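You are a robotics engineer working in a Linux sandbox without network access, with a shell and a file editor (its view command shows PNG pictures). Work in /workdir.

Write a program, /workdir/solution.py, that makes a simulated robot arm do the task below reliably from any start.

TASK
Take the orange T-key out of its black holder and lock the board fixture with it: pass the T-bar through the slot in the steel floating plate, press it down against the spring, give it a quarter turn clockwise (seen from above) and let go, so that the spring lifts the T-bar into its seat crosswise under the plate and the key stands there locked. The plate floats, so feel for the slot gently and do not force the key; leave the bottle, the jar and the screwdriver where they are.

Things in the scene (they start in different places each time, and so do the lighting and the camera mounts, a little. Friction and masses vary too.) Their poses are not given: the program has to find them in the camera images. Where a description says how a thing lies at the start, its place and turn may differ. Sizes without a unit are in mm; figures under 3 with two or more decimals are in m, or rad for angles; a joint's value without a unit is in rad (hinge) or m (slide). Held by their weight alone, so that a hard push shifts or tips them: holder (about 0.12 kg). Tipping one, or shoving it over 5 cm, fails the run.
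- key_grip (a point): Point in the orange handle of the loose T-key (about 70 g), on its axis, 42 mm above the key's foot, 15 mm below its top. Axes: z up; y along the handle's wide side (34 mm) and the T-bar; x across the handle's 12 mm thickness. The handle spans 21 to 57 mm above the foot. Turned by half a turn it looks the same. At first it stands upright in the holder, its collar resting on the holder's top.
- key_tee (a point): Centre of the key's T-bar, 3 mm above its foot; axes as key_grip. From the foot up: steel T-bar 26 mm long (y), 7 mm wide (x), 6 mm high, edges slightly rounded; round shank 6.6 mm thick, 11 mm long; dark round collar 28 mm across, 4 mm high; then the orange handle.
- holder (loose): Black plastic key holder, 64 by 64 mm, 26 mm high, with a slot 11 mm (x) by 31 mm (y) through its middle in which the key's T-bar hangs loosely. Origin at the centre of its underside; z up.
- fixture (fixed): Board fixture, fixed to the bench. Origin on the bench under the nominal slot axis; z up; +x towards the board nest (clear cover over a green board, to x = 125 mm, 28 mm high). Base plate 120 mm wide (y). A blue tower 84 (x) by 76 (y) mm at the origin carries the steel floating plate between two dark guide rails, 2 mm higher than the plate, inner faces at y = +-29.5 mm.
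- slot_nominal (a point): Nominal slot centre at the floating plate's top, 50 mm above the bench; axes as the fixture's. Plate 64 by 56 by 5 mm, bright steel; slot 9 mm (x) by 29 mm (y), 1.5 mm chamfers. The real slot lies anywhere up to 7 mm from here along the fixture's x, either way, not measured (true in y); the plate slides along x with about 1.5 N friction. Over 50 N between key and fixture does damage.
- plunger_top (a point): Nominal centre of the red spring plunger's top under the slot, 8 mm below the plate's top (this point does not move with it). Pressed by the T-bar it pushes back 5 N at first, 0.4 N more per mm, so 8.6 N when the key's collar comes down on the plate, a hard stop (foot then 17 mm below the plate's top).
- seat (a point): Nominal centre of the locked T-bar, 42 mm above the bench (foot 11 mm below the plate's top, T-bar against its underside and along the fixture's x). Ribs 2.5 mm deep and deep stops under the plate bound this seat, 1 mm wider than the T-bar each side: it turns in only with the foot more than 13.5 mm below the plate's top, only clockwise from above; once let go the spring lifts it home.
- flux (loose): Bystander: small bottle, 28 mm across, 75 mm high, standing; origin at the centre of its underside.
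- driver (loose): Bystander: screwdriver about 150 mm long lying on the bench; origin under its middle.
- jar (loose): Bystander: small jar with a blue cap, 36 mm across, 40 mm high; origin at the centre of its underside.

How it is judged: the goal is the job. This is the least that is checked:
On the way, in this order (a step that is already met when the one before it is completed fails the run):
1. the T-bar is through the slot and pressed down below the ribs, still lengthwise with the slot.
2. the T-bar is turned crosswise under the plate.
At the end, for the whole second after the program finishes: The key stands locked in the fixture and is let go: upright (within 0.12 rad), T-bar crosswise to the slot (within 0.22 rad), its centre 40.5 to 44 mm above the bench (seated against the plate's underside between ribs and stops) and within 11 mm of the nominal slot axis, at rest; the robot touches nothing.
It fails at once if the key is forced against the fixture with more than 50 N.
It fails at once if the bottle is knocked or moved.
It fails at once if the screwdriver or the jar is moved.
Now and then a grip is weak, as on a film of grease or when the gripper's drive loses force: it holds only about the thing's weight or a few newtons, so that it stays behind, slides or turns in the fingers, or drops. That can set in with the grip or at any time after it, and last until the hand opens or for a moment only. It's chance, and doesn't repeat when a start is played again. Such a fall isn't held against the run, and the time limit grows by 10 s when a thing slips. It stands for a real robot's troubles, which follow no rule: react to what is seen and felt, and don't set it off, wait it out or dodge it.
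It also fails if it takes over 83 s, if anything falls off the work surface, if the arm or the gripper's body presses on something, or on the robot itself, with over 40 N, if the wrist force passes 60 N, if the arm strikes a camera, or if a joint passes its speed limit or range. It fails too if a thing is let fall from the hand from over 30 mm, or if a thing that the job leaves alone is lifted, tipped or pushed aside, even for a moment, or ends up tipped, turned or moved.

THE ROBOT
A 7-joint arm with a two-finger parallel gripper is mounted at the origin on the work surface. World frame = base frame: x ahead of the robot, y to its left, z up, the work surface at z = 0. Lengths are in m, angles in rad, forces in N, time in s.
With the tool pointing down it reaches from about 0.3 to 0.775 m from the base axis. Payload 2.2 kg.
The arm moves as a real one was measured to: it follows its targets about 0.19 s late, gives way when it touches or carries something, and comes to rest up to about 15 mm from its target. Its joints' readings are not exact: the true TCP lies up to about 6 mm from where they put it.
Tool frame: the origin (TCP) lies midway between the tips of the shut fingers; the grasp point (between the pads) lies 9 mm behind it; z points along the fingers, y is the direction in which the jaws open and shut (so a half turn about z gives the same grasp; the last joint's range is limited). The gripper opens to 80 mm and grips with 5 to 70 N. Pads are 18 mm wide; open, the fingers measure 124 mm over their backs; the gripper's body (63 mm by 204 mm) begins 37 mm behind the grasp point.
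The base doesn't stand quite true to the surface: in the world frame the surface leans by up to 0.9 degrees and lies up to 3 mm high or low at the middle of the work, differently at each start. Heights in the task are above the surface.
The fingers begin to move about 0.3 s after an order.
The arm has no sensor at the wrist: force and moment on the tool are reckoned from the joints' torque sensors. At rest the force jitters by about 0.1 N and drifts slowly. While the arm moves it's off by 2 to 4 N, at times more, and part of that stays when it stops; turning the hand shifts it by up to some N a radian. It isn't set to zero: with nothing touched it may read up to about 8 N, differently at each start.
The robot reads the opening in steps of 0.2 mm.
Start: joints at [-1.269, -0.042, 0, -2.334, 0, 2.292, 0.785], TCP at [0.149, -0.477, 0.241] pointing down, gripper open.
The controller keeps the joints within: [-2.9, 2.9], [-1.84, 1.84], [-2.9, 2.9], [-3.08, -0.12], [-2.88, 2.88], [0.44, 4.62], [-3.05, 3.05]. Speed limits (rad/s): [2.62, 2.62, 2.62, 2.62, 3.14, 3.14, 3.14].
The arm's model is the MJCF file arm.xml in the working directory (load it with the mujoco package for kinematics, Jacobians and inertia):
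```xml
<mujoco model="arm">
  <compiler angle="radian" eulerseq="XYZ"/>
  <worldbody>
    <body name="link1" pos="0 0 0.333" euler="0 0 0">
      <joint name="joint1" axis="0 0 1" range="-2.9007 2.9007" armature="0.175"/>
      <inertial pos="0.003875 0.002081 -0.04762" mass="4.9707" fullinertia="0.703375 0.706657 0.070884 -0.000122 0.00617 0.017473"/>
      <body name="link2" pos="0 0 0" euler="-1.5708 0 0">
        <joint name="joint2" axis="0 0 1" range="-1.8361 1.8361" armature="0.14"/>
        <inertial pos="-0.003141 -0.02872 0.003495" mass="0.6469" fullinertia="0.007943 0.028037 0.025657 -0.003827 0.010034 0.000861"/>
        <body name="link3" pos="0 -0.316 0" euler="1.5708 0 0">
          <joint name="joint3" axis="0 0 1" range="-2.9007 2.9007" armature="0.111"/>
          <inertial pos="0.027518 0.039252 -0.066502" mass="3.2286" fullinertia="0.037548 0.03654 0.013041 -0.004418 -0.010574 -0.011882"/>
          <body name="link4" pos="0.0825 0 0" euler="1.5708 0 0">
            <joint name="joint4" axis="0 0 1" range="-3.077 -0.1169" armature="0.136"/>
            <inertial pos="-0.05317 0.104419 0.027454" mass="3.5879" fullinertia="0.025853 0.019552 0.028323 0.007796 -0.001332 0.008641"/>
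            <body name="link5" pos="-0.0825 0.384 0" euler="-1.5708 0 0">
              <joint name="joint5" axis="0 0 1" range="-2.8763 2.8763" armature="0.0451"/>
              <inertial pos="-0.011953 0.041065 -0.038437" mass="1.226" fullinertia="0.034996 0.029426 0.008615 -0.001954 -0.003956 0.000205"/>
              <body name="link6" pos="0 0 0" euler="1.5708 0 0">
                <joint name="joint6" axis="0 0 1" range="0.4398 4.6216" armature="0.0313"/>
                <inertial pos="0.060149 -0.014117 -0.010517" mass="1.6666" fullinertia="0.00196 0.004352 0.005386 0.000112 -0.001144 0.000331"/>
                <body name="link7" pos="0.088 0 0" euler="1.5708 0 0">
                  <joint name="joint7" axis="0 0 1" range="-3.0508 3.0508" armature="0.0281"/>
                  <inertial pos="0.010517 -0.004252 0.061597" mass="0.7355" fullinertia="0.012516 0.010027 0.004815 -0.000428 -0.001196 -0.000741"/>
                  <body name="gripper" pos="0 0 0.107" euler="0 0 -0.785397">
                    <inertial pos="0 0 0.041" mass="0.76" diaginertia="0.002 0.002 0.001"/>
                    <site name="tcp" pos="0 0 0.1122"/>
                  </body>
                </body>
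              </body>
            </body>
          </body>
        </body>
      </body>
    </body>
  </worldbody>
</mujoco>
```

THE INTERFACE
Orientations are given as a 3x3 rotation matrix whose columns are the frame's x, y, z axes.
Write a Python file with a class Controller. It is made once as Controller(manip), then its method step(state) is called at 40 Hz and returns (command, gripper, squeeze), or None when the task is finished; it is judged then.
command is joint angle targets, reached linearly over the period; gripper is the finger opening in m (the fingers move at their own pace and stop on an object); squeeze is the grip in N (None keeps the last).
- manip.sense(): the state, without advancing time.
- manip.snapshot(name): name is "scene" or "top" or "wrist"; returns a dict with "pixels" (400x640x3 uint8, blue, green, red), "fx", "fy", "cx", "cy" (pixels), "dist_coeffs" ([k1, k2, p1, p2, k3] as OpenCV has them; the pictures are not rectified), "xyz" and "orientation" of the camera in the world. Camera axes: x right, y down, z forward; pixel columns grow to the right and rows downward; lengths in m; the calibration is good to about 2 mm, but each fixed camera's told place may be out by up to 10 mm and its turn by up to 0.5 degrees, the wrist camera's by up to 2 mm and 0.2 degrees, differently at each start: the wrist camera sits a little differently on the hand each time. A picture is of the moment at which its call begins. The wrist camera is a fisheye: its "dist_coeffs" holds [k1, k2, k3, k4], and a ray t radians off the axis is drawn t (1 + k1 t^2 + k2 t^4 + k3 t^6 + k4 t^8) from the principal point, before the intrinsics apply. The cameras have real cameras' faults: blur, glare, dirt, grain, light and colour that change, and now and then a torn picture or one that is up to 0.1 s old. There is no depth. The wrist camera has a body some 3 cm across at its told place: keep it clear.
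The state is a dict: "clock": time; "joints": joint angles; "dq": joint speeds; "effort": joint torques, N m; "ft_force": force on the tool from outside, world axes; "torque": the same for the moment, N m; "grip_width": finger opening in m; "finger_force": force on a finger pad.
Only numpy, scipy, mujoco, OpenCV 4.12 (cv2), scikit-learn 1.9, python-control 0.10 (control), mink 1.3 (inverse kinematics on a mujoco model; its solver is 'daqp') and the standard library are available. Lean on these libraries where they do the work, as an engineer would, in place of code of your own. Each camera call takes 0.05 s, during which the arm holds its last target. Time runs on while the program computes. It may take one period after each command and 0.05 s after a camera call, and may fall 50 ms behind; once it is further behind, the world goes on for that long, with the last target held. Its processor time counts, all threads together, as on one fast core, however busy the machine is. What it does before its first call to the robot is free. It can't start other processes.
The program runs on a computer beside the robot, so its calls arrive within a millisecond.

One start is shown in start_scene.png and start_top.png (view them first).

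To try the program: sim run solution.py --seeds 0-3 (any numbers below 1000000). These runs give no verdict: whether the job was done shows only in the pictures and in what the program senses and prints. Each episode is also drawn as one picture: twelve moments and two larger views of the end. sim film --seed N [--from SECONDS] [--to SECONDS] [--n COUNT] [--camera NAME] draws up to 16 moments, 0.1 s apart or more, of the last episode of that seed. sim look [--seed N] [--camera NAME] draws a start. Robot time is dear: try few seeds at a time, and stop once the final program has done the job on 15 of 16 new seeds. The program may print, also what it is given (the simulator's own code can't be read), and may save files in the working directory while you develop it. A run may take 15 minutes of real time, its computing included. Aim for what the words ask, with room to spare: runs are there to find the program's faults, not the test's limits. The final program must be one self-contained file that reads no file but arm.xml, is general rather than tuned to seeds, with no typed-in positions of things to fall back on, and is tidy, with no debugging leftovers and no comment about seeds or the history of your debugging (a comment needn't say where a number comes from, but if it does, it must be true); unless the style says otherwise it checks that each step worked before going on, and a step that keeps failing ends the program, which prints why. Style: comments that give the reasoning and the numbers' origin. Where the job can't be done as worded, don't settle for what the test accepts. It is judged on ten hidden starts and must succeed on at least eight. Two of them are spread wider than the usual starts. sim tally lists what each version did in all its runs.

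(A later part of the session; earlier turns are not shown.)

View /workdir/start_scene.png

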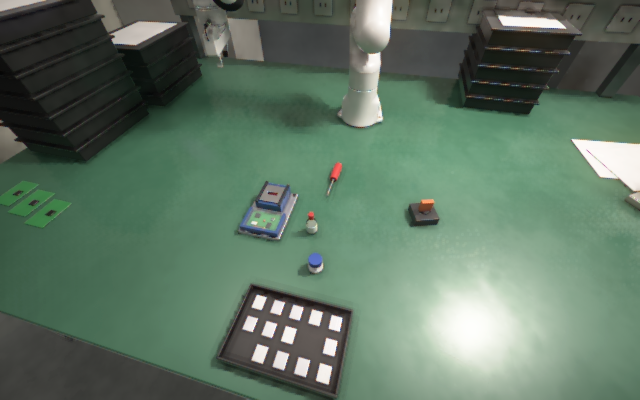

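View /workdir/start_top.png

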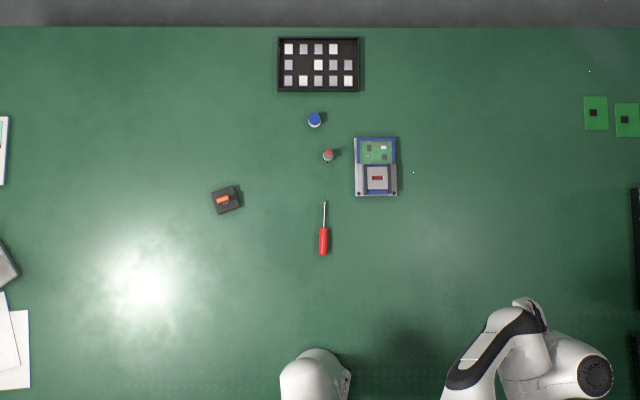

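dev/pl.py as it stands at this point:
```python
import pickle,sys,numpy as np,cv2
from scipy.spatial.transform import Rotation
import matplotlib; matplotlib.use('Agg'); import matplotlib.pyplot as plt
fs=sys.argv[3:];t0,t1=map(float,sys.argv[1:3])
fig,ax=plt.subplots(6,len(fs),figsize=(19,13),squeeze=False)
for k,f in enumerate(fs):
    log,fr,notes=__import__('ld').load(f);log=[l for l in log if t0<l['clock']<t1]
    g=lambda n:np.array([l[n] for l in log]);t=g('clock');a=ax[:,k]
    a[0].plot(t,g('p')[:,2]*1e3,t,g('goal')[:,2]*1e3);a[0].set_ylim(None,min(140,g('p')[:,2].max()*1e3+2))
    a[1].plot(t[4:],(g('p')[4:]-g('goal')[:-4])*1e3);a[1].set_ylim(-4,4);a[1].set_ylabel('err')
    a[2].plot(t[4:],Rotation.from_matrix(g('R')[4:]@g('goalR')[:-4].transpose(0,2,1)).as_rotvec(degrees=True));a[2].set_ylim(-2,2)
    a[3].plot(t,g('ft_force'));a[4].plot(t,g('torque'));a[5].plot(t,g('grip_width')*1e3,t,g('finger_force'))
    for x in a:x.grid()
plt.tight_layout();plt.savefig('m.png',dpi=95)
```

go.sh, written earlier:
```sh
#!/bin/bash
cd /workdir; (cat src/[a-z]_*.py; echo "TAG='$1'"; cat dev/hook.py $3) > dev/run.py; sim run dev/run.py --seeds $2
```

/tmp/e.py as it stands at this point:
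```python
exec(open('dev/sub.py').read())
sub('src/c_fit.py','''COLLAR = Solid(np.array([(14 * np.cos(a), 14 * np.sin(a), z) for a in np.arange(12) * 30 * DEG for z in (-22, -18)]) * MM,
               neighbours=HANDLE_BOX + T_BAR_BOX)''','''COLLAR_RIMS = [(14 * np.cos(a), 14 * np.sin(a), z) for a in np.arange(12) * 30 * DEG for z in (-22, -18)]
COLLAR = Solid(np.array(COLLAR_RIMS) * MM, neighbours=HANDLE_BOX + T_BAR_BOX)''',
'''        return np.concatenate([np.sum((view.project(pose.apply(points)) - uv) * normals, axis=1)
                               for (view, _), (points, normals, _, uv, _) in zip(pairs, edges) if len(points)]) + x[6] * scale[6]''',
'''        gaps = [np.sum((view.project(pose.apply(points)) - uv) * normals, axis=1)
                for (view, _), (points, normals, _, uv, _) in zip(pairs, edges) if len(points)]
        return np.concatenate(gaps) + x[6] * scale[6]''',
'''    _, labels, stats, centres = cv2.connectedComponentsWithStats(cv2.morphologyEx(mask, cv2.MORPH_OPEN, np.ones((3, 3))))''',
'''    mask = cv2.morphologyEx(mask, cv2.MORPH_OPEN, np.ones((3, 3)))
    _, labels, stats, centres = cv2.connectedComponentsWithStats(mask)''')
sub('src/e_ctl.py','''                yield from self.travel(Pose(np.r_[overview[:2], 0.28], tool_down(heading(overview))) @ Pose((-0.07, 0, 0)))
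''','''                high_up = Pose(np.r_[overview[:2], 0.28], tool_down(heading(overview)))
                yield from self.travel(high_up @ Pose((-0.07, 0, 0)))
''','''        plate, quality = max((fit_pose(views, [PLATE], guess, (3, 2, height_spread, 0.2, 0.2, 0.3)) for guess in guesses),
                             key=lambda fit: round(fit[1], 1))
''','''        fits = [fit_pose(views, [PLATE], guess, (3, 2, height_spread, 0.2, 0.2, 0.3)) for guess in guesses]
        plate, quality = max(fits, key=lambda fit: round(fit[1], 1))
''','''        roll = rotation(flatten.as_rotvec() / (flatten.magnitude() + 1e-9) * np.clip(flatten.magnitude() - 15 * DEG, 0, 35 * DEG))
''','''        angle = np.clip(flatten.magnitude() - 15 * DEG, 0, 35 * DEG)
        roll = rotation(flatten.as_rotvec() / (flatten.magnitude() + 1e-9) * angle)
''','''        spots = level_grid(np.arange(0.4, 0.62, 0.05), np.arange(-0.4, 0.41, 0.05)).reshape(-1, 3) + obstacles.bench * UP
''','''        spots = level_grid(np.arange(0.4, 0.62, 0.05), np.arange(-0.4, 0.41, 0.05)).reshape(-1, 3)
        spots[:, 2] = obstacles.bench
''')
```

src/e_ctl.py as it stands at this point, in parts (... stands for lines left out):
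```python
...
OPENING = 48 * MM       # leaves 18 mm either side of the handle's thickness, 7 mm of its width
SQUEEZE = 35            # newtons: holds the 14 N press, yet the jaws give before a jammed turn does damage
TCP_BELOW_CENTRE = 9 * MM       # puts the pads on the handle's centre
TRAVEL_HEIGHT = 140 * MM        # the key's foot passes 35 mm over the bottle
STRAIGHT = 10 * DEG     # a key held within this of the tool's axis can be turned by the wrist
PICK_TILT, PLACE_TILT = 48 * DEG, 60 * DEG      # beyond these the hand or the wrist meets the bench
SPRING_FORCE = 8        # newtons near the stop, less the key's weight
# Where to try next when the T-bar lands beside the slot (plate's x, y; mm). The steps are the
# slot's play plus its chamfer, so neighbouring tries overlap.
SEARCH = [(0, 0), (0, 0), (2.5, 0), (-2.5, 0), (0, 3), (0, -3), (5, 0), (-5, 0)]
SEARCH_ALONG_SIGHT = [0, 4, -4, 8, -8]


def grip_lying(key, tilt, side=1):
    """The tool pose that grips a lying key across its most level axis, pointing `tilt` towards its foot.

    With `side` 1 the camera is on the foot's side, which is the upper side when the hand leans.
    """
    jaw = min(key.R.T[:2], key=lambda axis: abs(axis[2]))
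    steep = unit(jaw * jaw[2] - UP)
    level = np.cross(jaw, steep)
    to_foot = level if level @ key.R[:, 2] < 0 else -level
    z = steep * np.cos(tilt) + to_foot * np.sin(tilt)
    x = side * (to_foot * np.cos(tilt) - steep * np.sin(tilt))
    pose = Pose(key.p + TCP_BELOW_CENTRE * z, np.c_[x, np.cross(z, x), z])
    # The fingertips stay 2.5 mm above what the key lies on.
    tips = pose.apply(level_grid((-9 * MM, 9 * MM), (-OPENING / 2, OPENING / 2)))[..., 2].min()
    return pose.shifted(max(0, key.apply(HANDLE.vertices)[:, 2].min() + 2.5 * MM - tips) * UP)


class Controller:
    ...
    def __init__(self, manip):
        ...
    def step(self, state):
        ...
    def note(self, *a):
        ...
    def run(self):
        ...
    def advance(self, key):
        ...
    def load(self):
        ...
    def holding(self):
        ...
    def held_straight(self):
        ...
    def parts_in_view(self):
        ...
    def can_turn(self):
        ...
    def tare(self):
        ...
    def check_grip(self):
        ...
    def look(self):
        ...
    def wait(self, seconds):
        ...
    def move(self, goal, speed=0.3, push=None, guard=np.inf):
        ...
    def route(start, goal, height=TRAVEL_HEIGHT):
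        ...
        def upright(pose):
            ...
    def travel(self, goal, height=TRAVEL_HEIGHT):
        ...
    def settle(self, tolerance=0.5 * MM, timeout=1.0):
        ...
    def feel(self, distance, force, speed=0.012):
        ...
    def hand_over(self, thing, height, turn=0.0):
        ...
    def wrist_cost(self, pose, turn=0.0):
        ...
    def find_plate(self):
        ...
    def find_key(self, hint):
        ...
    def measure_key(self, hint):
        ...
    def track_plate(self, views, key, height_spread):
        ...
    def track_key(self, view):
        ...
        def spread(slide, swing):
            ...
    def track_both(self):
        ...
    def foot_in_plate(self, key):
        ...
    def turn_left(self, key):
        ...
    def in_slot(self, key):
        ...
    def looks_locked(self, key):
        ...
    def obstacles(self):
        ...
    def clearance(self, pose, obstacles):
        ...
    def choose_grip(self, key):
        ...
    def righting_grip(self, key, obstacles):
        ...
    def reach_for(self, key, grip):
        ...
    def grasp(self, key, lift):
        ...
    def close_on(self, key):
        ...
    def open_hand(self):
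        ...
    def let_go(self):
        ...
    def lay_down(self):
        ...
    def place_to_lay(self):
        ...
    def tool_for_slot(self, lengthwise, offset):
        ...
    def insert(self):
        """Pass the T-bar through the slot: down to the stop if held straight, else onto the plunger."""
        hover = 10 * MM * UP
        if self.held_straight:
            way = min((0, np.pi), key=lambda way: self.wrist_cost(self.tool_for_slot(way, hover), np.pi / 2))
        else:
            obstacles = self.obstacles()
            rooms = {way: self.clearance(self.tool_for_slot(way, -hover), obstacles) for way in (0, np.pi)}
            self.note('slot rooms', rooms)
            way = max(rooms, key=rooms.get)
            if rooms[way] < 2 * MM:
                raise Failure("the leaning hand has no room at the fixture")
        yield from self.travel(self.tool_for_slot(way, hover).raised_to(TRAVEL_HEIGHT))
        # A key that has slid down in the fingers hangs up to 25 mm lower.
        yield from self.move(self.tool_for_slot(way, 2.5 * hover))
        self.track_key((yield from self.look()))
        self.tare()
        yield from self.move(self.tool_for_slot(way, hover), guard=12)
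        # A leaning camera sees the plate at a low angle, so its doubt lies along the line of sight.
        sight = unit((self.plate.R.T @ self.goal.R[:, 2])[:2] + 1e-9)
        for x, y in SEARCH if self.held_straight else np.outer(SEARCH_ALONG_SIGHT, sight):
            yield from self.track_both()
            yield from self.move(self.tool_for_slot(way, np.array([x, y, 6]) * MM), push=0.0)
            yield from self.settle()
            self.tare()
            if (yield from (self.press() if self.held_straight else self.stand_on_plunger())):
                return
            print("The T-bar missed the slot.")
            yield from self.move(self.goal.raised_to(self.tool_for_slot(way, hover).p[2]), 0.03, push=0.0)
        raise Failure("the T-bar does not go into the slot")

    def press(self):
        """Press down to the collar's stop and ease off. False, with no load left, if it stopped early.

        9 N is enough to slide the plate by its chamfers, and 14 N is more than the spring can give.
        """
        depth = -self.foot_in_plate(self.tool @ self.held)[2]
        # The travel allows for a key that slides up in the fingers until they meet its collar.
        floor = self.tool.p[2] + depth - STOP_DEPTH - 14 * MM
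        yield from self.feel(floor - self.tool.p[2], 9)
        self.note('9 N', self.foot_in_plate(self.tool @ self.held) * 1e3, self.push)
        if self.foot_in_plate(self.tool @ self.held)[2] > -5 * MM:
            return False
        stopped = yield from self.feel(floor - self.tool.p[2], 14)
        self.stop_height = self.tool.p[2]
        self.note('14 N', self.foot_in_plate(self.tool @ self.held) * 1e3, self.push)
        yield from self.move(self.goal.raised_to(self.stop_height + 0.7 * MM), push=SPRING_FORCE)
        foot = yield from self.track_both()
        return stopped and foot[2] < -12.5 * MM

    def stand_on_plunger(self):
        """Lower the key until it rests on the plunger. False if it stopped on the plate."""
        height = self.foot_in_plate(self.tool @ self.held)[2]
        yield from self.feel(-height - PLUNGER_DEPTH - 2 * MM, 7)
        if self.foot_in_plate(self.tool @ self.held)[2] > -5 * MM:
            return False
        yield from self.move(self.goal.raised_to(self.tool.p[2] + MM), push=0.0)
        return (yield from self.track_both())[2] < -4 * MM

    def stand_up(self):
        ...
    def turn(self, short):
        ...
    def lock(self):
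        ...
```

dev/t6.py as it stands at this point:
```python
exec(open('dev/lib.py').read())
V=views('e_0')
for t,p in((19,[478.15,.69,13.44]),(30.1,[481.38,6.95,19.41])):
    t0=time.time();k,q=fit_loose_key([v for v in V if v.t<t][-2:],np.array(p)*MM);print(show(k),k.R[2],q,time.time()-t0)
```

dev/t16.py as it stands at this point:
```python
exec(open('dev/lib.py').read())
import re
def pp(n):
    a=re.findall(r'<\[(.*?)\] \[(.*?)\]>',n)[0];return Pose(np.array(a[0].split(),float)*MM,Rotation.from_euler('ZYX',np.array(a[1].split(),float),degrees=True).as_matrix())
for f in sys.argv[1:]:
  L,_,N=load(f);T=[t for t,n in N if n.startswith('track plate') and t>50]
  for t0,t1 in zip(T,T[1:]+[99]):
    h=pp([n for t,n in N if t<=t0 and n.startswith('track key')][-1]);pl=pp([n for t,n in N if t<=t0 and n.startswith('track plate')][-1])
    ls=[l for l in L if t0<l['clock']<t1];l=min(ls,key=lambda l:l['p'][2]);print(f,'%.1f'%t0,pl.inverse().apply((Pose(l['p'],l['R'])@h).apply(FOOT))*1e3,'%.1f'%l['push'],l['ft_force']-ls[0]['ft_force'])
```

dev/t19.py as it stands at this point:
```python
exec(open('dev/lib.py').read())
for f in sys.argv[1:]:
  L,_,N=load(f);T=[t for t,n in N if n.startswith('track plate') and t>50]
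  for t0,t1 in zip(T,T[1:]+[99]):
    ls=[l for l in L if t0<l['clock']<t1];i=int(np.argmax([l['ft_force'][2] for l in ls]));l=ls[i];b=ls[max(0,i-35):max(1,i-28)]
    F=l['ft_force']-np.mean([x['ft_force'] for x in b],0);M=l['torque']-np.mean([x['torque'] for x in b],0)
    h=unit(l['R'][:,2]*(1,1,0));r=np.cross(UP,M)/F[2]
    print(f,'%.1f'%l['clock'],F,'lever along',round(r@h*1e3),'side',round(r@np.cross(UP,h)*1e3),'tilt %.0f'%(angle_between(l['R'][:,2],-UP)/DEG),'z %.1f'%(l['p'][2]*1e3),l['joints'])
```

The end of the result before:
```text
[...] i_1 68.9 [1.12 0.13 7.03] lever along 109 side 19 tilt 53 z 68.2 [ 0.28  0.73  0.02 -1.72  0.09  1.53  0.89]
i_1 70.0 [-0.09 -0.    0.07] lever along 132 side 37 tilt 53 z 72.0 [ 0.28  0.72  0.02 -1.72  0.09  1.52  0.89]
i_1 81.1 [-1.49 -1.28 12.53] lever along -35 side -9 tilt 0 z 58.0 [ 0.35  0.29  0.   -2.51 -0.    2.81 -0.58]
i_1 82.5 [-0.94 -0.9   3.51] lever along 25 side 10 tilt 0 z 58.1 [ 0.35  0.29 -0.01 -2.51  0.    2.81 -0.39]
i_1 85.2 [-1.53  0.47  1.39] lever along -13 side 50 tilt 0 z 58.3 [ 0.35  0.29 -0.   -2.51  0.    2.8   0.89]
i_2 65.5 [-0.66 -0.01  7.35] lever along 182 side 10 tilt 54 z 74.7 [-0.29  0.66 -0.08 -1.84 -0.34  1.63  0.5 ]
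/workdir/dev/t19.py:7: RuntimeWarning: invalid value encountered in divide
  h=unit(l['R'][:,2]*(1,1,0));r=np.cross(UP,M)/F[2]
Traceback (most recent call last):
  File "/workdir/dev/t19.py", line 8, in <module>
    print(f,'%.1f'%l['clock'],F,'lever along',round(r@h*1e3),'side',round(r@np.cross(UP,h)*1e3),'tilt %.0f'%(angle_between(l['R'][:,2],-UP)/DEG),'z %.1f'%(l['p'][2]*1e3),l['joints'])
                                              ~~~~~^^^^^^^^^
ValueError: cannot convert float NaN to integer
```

```bash
cd /workdir; cat > dev/cap.py <<'E'

_D=Controller
class Controller(_D):
    def note(s,*a): pass
    def press(s):
        way=min((0,np.pi),key=lambda w:np.linalg.norm(s.goal.offset_to(s.tool_for_slot(w,6*MM*UP))[3:]))
        for x,y in [(1.5,0),(-1.5,0),(2.2,0),(-2.2,0),(3,0),(-3,0),(0,2),(0,-2),(0,2.8),(0,-2.8),(1.5,2)]:
            yield from s.move(s.tool_for_slot(way,np.array([x,y,4])*MM),push=0.0)
            yield from s.settle(); s.tare(); out=[]
            for F in (7,9,14):
                f=s.foot_in_plate(s.tool@s.held)
                if f[2]>-4*MM: yield from s.feel(-f[2]-6*MM,F)
                out.append(s.foot_in_plate(s.tool@s.held)*1e3)
            yield from s.move(s.tool_for_slot(way,np.array([x,y,8])*MM),0.03,push=0.0)
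            p0=s.plate; yield from s.track_both()
            print('%.0f'%s.state['clock'],(x,y),*out,'plate moved',p0.inverse().apply(s.plate.p)*1e3)
        raise Failure('test over')
E
dev/go.sh cap 40,44 dev/cap.py | cut -c1-170
```

```text
seed 40: ran (58.08 s, 0.8 s of it while the program computed)
  peaks (forces smoothed over 0.04 s; joint_speed as a share of its limit): {'wrist_N': 17.3, 'joint_speed': 0.47}
  printed:
    data/cap_0.pkl
    23 (1.5, 0) [ 2.    0.5  -6.34] [ 2.    0.5  -6.34] [ 2.    0.5  -6.34] plate moved [ 1.06 -0.14 -0.18]
    27 (-1.5, 0) [-1.11  0.02 -6.18] [-1.11  0.02 -6.18] [-1.11  0.02 -6.18] plate moved [-0.12 -0.02 -0.13]
    30 (2.2, 0) [ 3.04  0.65 -0.06] [ 3.03  0.63 -0.12] [ 2.96  0.56 -0.36] plate moved [ 0.04 -0.03 -0.1 ]
    34 (-2.2, 0) [-1.73  0.13 -0.03] [-1.73  0.09 -0.14] [-1.8   0.04 -0.4 ] plate moved [ 0.01 -0.   -0.04]
    37 (3, 0) [2.99 0.52 0.01] [ 3.01  0.47 -0.06] [ 2.99  0.47 -0.25] plate moved [ 0.12 -0.11 -0.02]
    40 (-3, 0) [-2.53  0.02  0.1 ] [-2.51  0.    0.04] [-2.57 -0.02 -0.16] plate moved [-0.    0.05 -0.04]
    44 (0, 2) [-0.49  1.98 -0.59] [-0.52  1.99 -0.68] [-0.55  1.92 -0.97] plate moved [-0.08 -0.08 -0.06]
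    47 (0, -2) [ 0.28 -1.95 -6.15] [ 0.28 -1.95 -6.15] [ 0.28 -1.95 -6.15] plate moved [0.07 0.02 0.02]
    50 (0, 2.8) [ 0.77  3.06 -0.34] [ 0.76  2.97 -0.46] [ 0.63  2.92 -0.75] plate moved [-0.01 -0.01  0.04]
    53 (0, -2.8) [-0.04 -2.13 -6.07] [-0.04 -2.13 -6.07] [-0.04 -2.13 -6.07] plate moved [-0.01  0.06 -0.02]
    57 (1.5, 2) [ 2.46  2.54 -0.  ] [ 2.42  2.52 -0.08] [ 2.3   2.44 -0.33] plate moved [ 0.06 -0.08  0.02]
    Giving up: test over.
seed 44: ran (60.37 s, 0.84 s of it while the program computed)
  peaks (forces smoothed over 0.04 s; joint_speed as a share of its limit): {'wrist_N': 16.07, 'joint_speed': 0.65}
  printed:
    data/cap_1.pkl
    22 (1.5, 0) [ 1.68  0.03 -6.41] [ 1.68  0.03 -6.41] [ 1.68  0.03 -6.41] plate moved [1.13 0.14 0.36]
    26 (-1.5, 0) [-1.41  0.49 -6.2 ] [-1.41  0.49 -6.2 ] [-1.41  0.49 -6.2 ] plate moved [-0.74  0.13  0.24]
    29 (2.2, 0) [ 2.34 -0.34 -0.75] [ 2.29 -0.25 -0.9 ] [ 2.23 -0.21 -1.09] plate moved [-0.08  0.22  0.1 ]
    33 (-2.2, 0) [-1.75 -0.22 -0.92] [-1.74 -0.17 -1.  ] [-1.8  -0.09 -1.23] plate moved [ 0.11 -0.18  0.09]
    37 (3, 0) [ 1.92  1.06 -1.89] [ 1.83  0.88 -7.57] [ 1.83  0.88 -7.57] plate moved [ 0.56  0.23 -0.03]
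    41 (-3, 0) [-2.49 -0.02 -0.81] [-2.53  0.   -0.89] [-2.58  0.13 -1.1 ] plate moved [ 0.18 -0.15  0.07]
    45 (0, 2) [-0.28  2.25 -1.53] [-0.3   2.25 -1.6 ] [-0.33  2.33 -1.9 ] plate moved [-0.11  0.08  0.  ]
    48 (0, -2) [ 0.15 -1.61 -6.34] [ 0.15 -1.61 -6.34] [ 0.15 -1.61 -6.34] plate moved [0.01 0.   0.03]
    51 (0, 2.8) [ 0.04  2.42 -1.46] [ 0.    2.43 -1.58] [ 0.    2.48 -1.82] plate moved [ 0.08 -0.02  0.06]
    55 (0, -2.8) [-0.12 -2.32 -6.23] [-0.12 -2.32 -6.23] [-0.12 -2.32 -6.23] plate moved [-0.32 -0.15 -0.  ]
    59 (1.5, 2) [ 1.42  1.73 -1.57] [ 1.37  1.75 -1.73] [ 1.34  1.78 -2.12] plate moved [0.11 0.18 0.03]
    Giving up: test over.
seed 40 drawn, picture: /workdir/pics/film_43_40.png
seed 44 drawn, picture: /workdir/pics/film_43_44.png
2 run
```

```bash
cd /workdir; cat > /tmp/e.py <<'E'
exec(open('dev/sub.py').read())
sub('src/e_ctl.py','''    def press(self):
''','''    def rub_in(self):
        """True if the loaded T-bar is in the slot, or drops in when rubbed to and fro along it.

        At rest it sticks on the chamfers. While it slides along the rails, the friction is spent in
        that direction and the chamfers are free to centre the plate.
        """
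        if self.foot_in_plate(self.tool @ self.held)[2] < -5 * MM:
            return True
        start, top = self.goal, self.tool.p[2]
        for phase in np.linspace(0, 2 * np.pi, round(1.6 / DT)):
            self.goal = start.shifted(RUB * np.sin(phase) * self.plate.R[:, 1])
            yield
            if self.tool.p[2] < top - 2.5 * MM:
                yield from self.move(Pose(self.tool.p, start.R))
                return True
        return False

    def press(self):
''','''SEARCH_ALONG_SIGHT =''','''RUB = 5 * MM
SEARCH_ALONG_SIGHT =''')
E
python /tmp/e.py; cat > dev/cap.py <<'E'

_D=Controller
class Controller(_D):
    def note(s,*a): pass
    def press(s):
        way=min((0,np.pi),key=lambda w:np.linalg.norm(s.goal.offset_to(s.tool_for_slot(w,6*MM*UP))[3:]))
        for x,y in [(2.2,0),(-2.2,0),(3,0),(-3,0),(0,2.5),(0,4),(0,-4),(2,3),(-2,-3),(5,0)]:
            yield from s.move(s.tool_for_slot(way,np.array([x,y,4])*MM),push=0.0)
            yield from s.settle(); s.tare(); out=[]
            yield from s.feel(-10*MM,9); out.append(s.foot_in_plate(s.tool@s.held)*1e3); t=s.state['clock']
            r=yield from s.rub_in(); t=s.state['clock']-t
            out.append(s.foot_in_plate(s.tool@s.held)*1e3)
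            yield from s.move(s.goal.raised_to(s.tool_for_slot(way,np.array([x,y,8])*MM).p[2]),0.03,push=0.0)
            p0=s.plate; yield from s.track_both()
            print('%.0f'%s.state['clock'],(x,y),r,'%.1f'%t,*out,'plate moved',p0.inverse().apply(s.plate.p)*1e3)
        raise Failure('test over')
E
dev/go.sh capb 40,44 dev/cap.py | cut -c1-170; python dev/pl.py 19 45 capb_0
```

View /workdir/m.png

```text
seed 40: ran (72.01 s, 0.78 s of it while the program computed)
  peaks (forces smoothed over 0.04 s; joint_speed as a share of its limit): {'wrist_N': 16.55, 'joint_speed': 0.47}
  printed:
    data/capb_0.pkl
    25 (2.2, 0) False 1.6 [ 2.61  0.57 -0.15] [ 3.71 -0.03 -0.37] plate moved [-0.01 -0.07 -0.15]
    30 (-2.2, 0) True 1.6 [-1.92  0.32 -0.1 ] [-2.76 -2.39 -9.79] plate moved [-1.55  0.02 -0.23]
    35 (3, 0) False 1.6 [3.23 0.03 0.23] [ 3.58 -0.23  0.  ] plate moved [-0.06 -0.2  -0.13]
    41 (-3, 0) False 1.6 [-2.69  0.43  0.31] [-2.36 -0.29 -0.01] plate moved [-0.    0.09 -0.14]
    46 (0, 2.5) True 1.7 [-0.05  2.45 -0.12] [ -1.48  -2.66 -11.72] plate moved [ 0.03  0.03 -0.11]
    52 (0, 4) False 1.6 [0.86 4.66 0.28] [ 0.78  3.67 -0.18] plate moved [-0.03 -0.19 -0.03]
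    56 (0, -4) True 0.9 [ 0.29 -3.63  0.46] [-1.13 -1.76 -7.84] plate moved [-0.05 -0.02 -0.08]
    61 (2, 3) False 1.6 [2.14 2.89 0.52] [2.68 3.01 0.29] plate moved [ 0.05 -0.05  0.03]
    65 (-2, -3) True 0.6 [-1.61 -2.72  0.42] [-1.2  -1.74 -7.39] plate moved [-0.18  0.   -0.21]
    71 (5, 0) False 1.6 [5.05 0.38 0.82] [ 6.16 -0.27  0.63] plate moved [ 0.12 -0.09  0.21]
    Giving up: test over.
seed 44: ran (72.68 s, 0.8 s of it while the program computed)
  peaks (forces smoothed over 0.04 s; joint_speed as a share of its limit): {'wrist_N': 16.75, 'joint_speed': 0.65}
  printed:
    data/capb_1.pkl
    24 (2.2, 0) False 1.6 [ 2.35 -0.04 -0.32] [ 4.15 -1.97 -0.42] plate moved [-0.01  0.08  0.45]
    30 (-2.2, 0) True 1.6 [-1.9  -0.25 -0.82] [-3.22  0.45 -9.31] plate moved [-2.71  0.44  0.15]
    35 (3, 0) False 1.6 [ 3.19 -0.29 -0.84] [ 4.73 -2.1  -0.99] plate moved [ 0.19 -0.18  0.19]
    40 (-3, 0) False 1.6 [-2.94 -0.27 -1.12] [-1.35 -1.54 -1.61] plate moved [0.1  0.04 0.07]
    46 (0, 2.5) True 1.7 [ 0.02  2.38 -1.7 ] [ -0.74   0.81 -10.57] plate moved [-0.22  0.    0.09]
    51 (0, 4) False 1.6 [ 0.15  3.87 -1.65] [ 1.12  1.95 -2.22] plate moved [-0.08  0.08  0.02]
    55 (0, -4) True 0.0 [-0.75 -2.66 -6.78] [-0.75 -2.66 -6.78] plate moved [-0.24  0.12 -0.12]
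    61 (2, 3) False 1.6 [ 1.72  2.83 -1.51] [ 3.22  3.12 -1.77] plate moved [ 1.99 -0.18  0.09]
    66 (-2, -3) True 1.0 [-2.38 -2.35 -0.85] [ -1.74   1.14 -11.74] plate moved [-1.35 -0.02  0.03]
    71 (5, 0) False 1.6 [ 5.61 -0.32 -0.76] [ 6.28 -0.55 -0.92] plate moved [ 0.36 -0.06  0.03]
    Giving up: test over.
seed 40 drawn, picture: /workdir/pics/film_45_40.png
seed 44 drawn, picture: /workdir/pics/film_45_44.png
2 run
```

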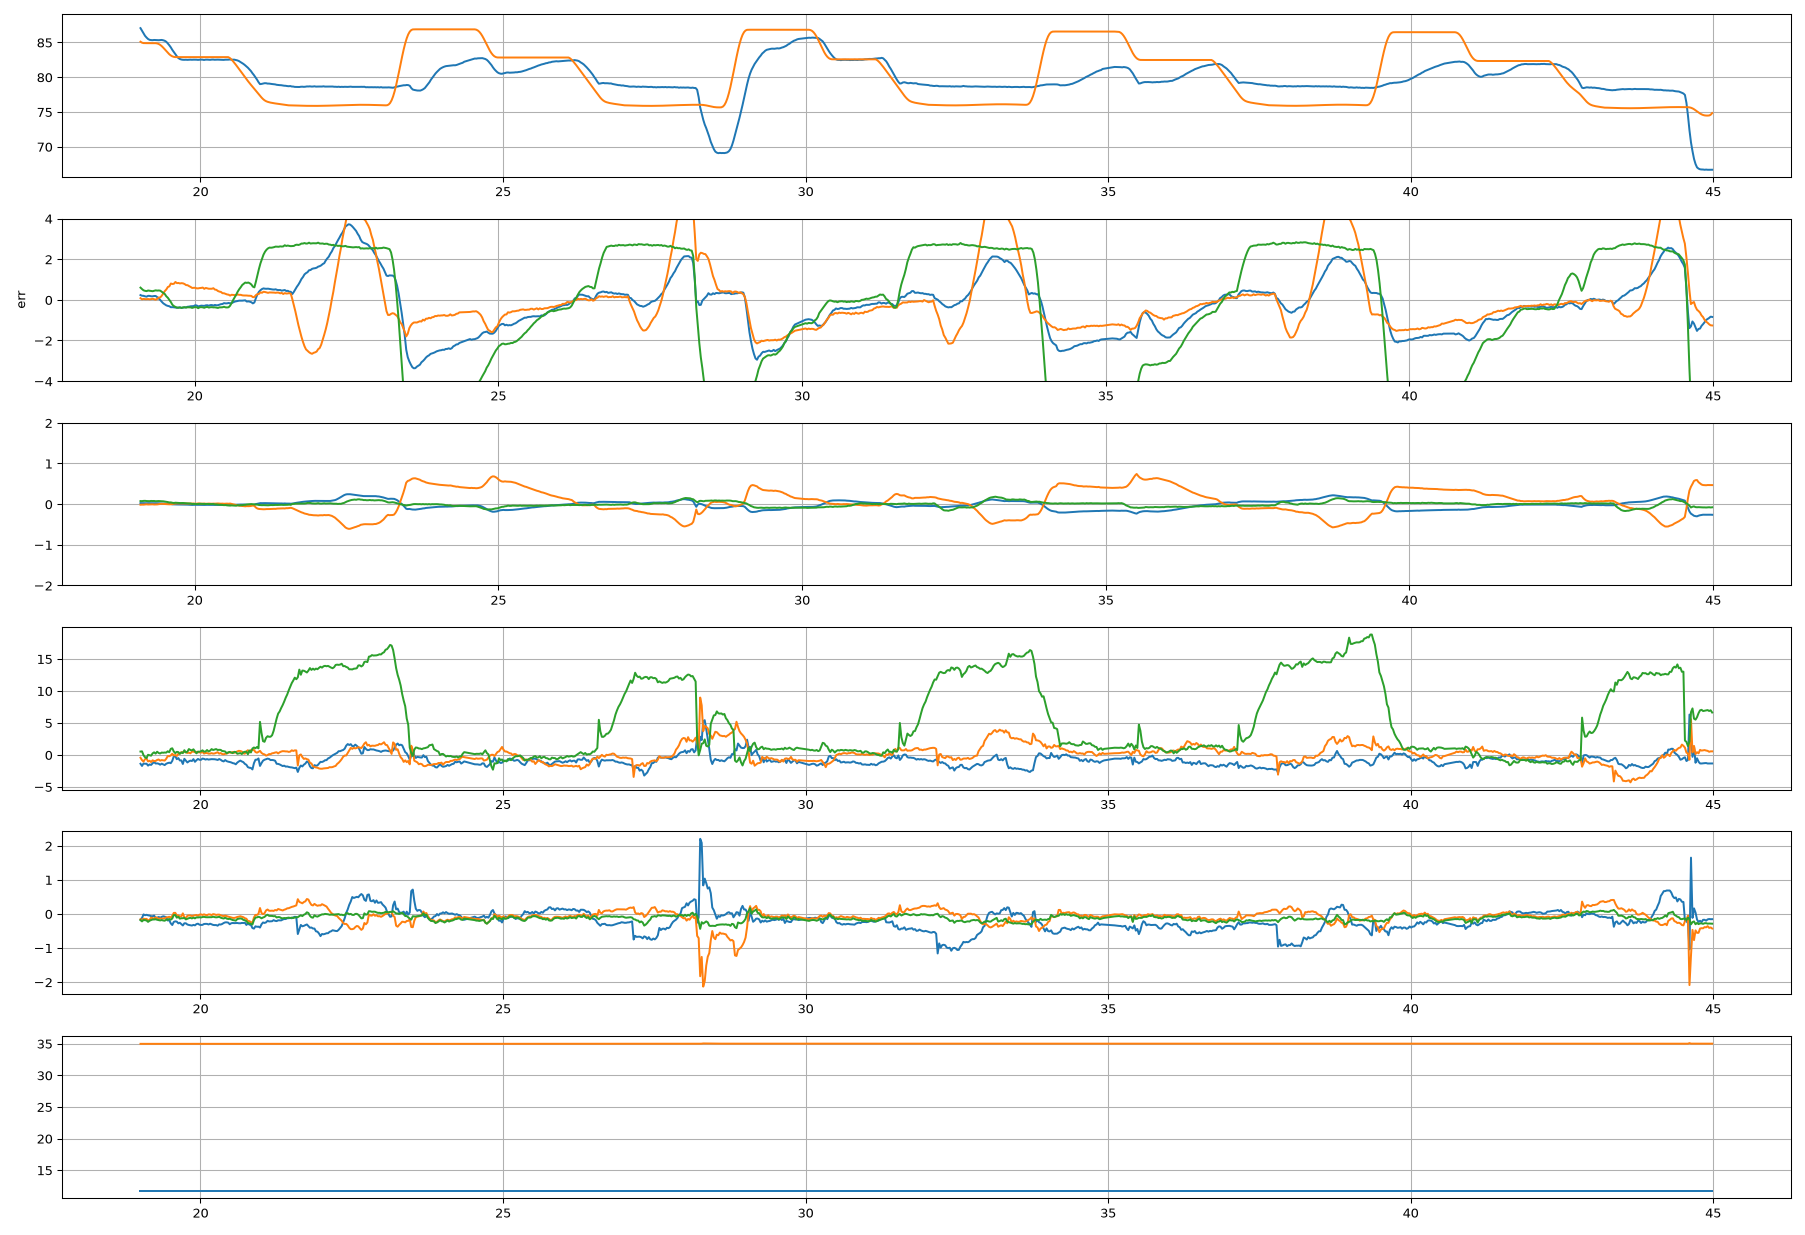

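```bash
cd /workdir; cat > /tmp/e.py <<'E'
exec(open('dev/sub.py').read())
s=open('src/e_ctl.py').read()
a=s.index('    def rub_in');b=s.index('    def press')
s=s[:a]+'''    def feel_for_slot(self):
        """True if the T-bar that has just met resistance is in the slot, or can be slid into it.

        Slot and chamfers catch it within about 1.7 mm either way. It is swept 6 mm to both sides, and
        rubbed along the slot meanwhile so that it passes the middle every 2 mm. The rubbing also
        turns the friction along the rails, so the floating plate is not dragged along.
        """
        if self.foot_in_plate(self.tool @ self.held)[2] < -5 * MM:
            return True
        print("The T-bar landed beside the slot; feeling for it.")
        start = self.goal.raised_to(self.tool.p[2])
        for t in np.arange(0, 5.5, DT):
            across, along = np.interp(t, (0.5, 2, 5), (0, 6, -6)), 4 * np.sin(2 * np.pi * t)
            self.goal = start.shifted(self.plate.R @ (across, along, 0) * MM)
            self.push = np.clip(self.push + 3 * DT * (SLIDING_FORCE - self.load), 2, 6)
            yield
            self.check_grip()
            if self.tool.p[2] < start.p[2] - 2 * MM:
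                yield from self.wait(0.1)
                yield from self.move(Pose(self.tool.p, start.R))
                return True
        return False

'''+s[b:]
a=s.index('# Where to try next');b=s.index('\n\ndef grip_lying')
s=s[:a]+'SLIDING_FORCE = 5       # newtons: just above the force reading\'s error in motion\n'+s[b:]
a=s.index('        # A leaning camera sees');b=s.index('            yield from self.track_both()\n            yield from self.move(self.tool_for_slot(way, np')
s=s[:a]+'        for _ in range(4):\n'+s[b:]
open('src/e_ctl.py','w').write(s)
sub('src/e_ctl.py','np.array([x, y, 6]) * MM','6 * MM * UP',
'''        if self.foot_in_plate(self.tool @ self.held)[2] > -5 * MM:
            return False
        stopped''','''        if not (yield from self.feel_for_slot()):
            return False
        stopped''',
'''        if self.foot_in_plate(self.tool @ self.held)[2] > -5 * MM:
            return False
        yield from self.move(self.goal.raised_to(self.tool.p[2] + MM)''','''        if not (yield from self.feel_for_slot()):
            return False
        yield from self.feel(floor - self.tool.p[2], 7)
        yield from self.move(self.goal.raised_to(self.tool.p[2] + MM)''',
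'''        height = self.foot_in_plate(self.tool @ self.held)[2]
        yield from self.feel(-height - PLUNGER_DEPTH - 2 * MM, 7)
''','''        floor = self.tool.p[2] - self.foot_in_plate(self.tool @ self.held)[2] - PLUNGER_DEPTH - 2 * MM
        yield from self.feel(floor - self.tool.p[2], 7)
''')
E
python /tmp/e.py; sed -i 's/rub_in/feel_for_slot/; s/\[(2.2,0).*(5,0)\]/[(2.5,0),(-3,0),(0,4),(0,-4),(3,3),(-5,-3),(5,0)]/' dev/cap.py; dev/go.sh capc 40,44 dev/cap.py | grep -v landed | cut -c1-170; python dev/pl.py 19 50 capc_0
```

View /workdir/m.png

```text
seed 40: ran (68.37 s, 0.72 s of it while the program computed)
  peaks (forces smoothed over 0.04 s; joint_speed as a share of its limit): {'wrist_N': 12.05, 'joint_speed': 0.47}
  printed:
    data/capc_0.pkl
    27 (2.5, 0) True 4.3 [ 2.98  0.58 -0.23] [-1.44 -2.39 -7.81] plate moved [-0.6  -0.09 -0.35]
    32 (-3, 0) True 1.8 [-2.    0.71  0.07] [-0.93  0.79 -7.46] plate moved [-0.08 -0.11 -0.17]
    41 (0, 4) False 5.5 [ 0.74  4.41 -0.23] [-2.54  4.73  0.02] plate moved [-0.7  -0.05 -0.1 ]
    45 (0, -4) True 0.8 [ 0.33 -3.82  0.41] [-1.07 -1.35 -7.35] plate moved [-0.34  0.01 -0.21]
    53 (3, 3) False 5.5 [2.84 3.36 0.49] [-1.19  4.15  0.25] plate moved [ 0.15 -0.04 -0.04]
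    58 (-5, -3) True 1.9 [-4.95 -2.79  0.66] [-1.11 -1.5  -3.32] plate moved [-0.23 -0.13 -0.11]
    67 (5, 0) True 5.1 [5.71 0.86 0.46] [-0.88 -1.99 -7.26] plate moved [0.13 0.04 0.01]
    Giving up: test over.
seed 44: ran (71.88 s, 0.8 s of it while the program computed)
  peaks (forces smoothed over 0.04 s; joint_speed as a share of its limit): {'wrist_N': 12.16, 'joint_speed': 0.65}
  printed:
    data/capc_1.pkl
    27 (2.5, 0) True 4.5 [ 2.76  0.13 -0.31] [-1.29  1.22 -7.68] plate moved [-0.47  0.33  0.31]
    32 (-3, 0) True 1.4 [-2.81 -0.   -0.7 ] [-2.19 -0.16 -8.53] plate moved [-1.59  0.17  0.14]
    40 (0, 4) False 5.5 [ 0.13  3.73 -1.28] [-6.77  4.48 -1.16] plate moved [-6.27 -0.06  0.2 ]
    47 (0, -4) True 3.9 [-0.01 -3.8  -0.91] [-1.41  0.67 -8.12] plate moved [-0.79  0.06  0.07]
    56 (3, 3) False 5.5 [ 3.09  2.87 -0.96] [-2.69  4.34 -1.42] plate moved [-2.35  0.26 -0.01]
    62 (-5, -3) True 2.3 [-4.66 -3.66 -0.86] [-0.56 -2.87 -8.38] plate moved [ 0.02 -0.23  0.01]
    71 (5, 0) True 5.3 [ 5.31 -0.66 -0.71] [-1.21 -1.38 -6.57] plate moved [-0.69  0.04  0.04]
    Giving up: test over.
seed 40 drawn, picture: /workdir/pics/film_47_40.png
seed 44 drawn, picture: /workdir/pics/film_47_44.png
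2 run
```

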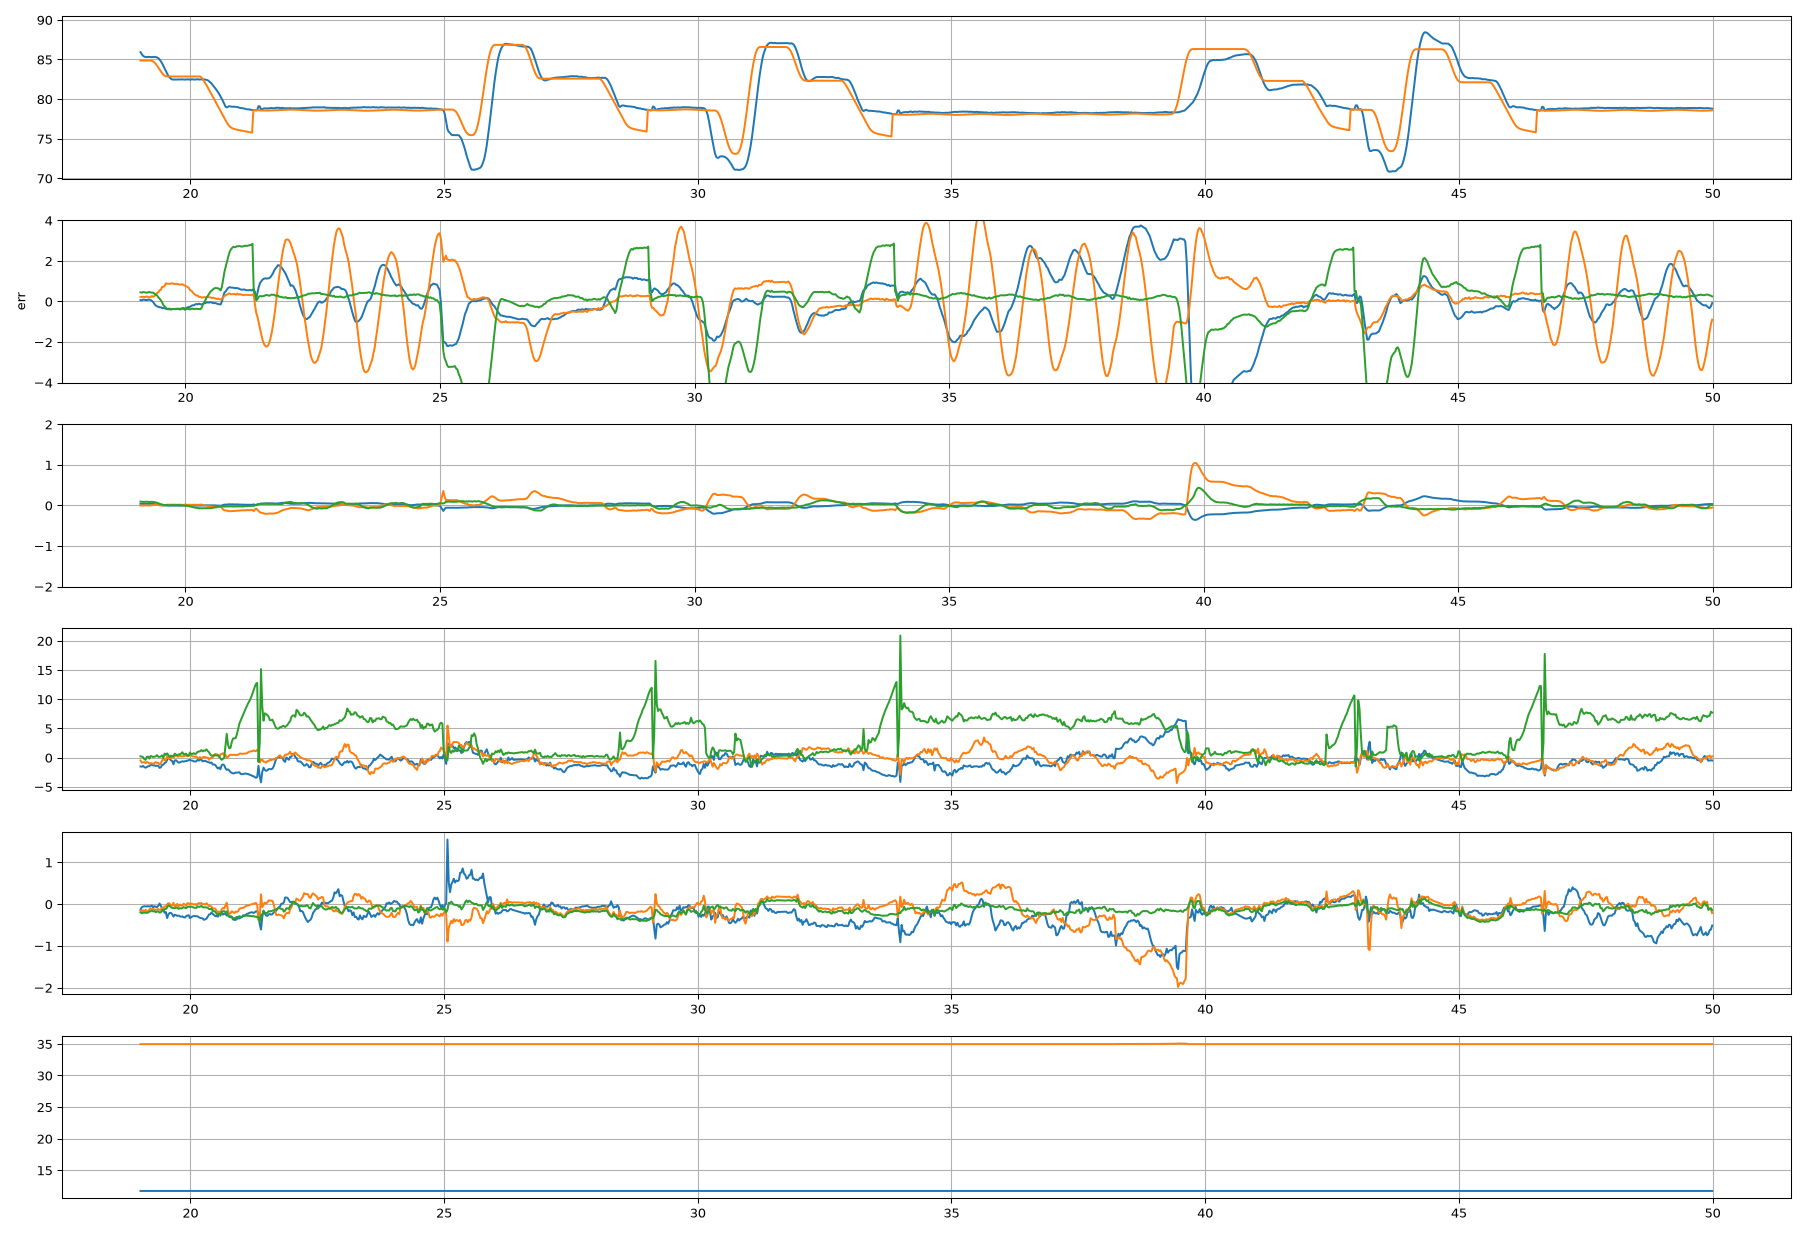

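```bash
cd /workdir; ls data | grep -v + | tr '\n' ' '; cat > dev/t20.py <<'E'
exec(open('dev/lib.py').read())
import re
def pp(n):
    a=re.findall(r'<\[(.*?)\] \[(.*?)\]>',n)[0];return Pose(np.array(a[0].split(),float)*MM,Rotation.from_euler('ZYX',np.array(a[1].split(),float),degrees=True).as_matrix())
ims=[]
for f in sys.argv[1:]:
  try:
    N=load(f)[2]
    T=[t for t,n in N if n.startswith('track plate') and t<30][0]
    V=views(f)
    v=[v for v in V if v.t<T][-1];h=pp([n for t,n in N if abs(t-T)<.1 and n.startswith('track key')][0])
  except Exception as e: continue
  k=v.tool@h
  if abs(h.R[2,2])<.98: continue
  out=[]
  for S in ([COLLAR],[T_BAR],WHOLE_KEY):
    p,q=fit_pose([v],S,k,(.3,1.5,.3,2,.2,.2),(3,2.5,2.5));out.append('%s q%.2f'%(((v.tool.inverse()@p).apply(FOOT)-h.apply(FOOT))*1e3,q))
  print(f,show(h),*out)
  ims.append(draw(v,WHOLE_KEY,k,z=4,h=50))
tile(ims[:8],4,'v.png')
E
python dev/t20.py j_2 $(ls data | grep -v + | grep '^[b-e]_' | sed 's/.pkl//')
```

View /workdir/v.png

```text
a_0.pkl a_1.pkl b_0.pkl b_1.pkl c_0.pkl c_1.pkl c_2.pkl c_3.pkl c_4.pkl c_5.pkl c_6.pkl c_7.pkl cap_0.pkl cap_1.pkl capb_0.pkl capb_1.pkl capc_0.pkl capc_1.pkl d_0.pkl e_0.pkl ex1.pkl f_0.pkl f_1.pkl f_2.pkl f_3.pkl g_0.pkl g_1.pkl g_2.pkl g_3.pkl g_4.pkl g_5.pkl h_0.pkl h_1.pkl h_2.pkl h_3.pkl i_0.pkl i_1.pkl i_2.pkl i_3.pkl i_4.pkl i_5.pkl j_0.pkl j_1.pkl j_2.pkl k_0.pkl k_1.pkl start_0.pkl j_2 [-0.33 -1.26 -9.  ] [ -90.17    0.21 -178.58] [ 0. -0. -0.] q0.00 [ 0. -0. -0.] q0.00 [ 0.05 -0.27  0.06] q0.72
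b_0 [ 0.54 -0.02 -5.37] [ -89.92   -0.13 -179.77] [-0.08 -0.21 -0.  ] q0.78 [-0.13 -0.13 -0.01] q0.67 [-0.07 -0.13  0.01] q0.82
b_1 [-0.15  0.11 -9.14] [-90.01  -0.23 179.76] [ 0.26 -0.18 -0.03] q0.82 [-0. -0. -0.] q0.00 [-0.19 -0.17  0.03] q0.85
c_0 [ 0.2  -1.78 -9.67] [  90.      0.05 -179.2 ] [ 0. -0. -0.] q0.00 [-0.12 -0.22 -0.04] q0.91 [-0.05 -0.21  0.03] q0.82
c_1 [-0.92  0.33 -8.6 ] [ -90.1    -0.19 -178.59] [0.4  0.06 0.05] q0.85 [0.71 0.09 0.04] q0.89 [0.73 0.06 0.04] q0.88
c_2 [-0.55  0.48 -8.49] [ -90.04   -0.06 -179.75] [ 0.63 -0.12 -0.02] q0.87 [ 0.14 -0.24 -0.03] q0.63 [ 0.14 -0.12 -0.04] q0.81
c_3 [ 0.03 -0.72 -8.41] [ -90.01   -0.16 -179.04] [0.59 0.14 0.01] q0.87 [0.31 0.28 0.06] q1.00 [ 0.27  0.22 -0.08] q0.87
c_4 [ 0.59  1.12 -6.98] [ 89.88  -0.11 178.67] [ 0.18 -0.59 -0.07] q0.87 [-0.16 -0.35 -0.06] q0.59 [ 0.03 -0.49  0.07] q0.80
c_5 [ 0.33 -1.82 -8.47] [ -90.     -0.08 -179.76] [ 0.33 -0.23 -0.02] q0.79 [ 0.22 -0.27 -0.03] q0.85 [ 0.28 -0.27 -0.05] q0.89
c_6 [-0.43  0.09 -8.81] [ -90.02   -0.07 -180.  ] [ 0.02 -0.38 -0.03] q0.91 [-0.12 -0.26 -0.03] q0.86 [-0.04 -0.41  0.03] q0.85
```

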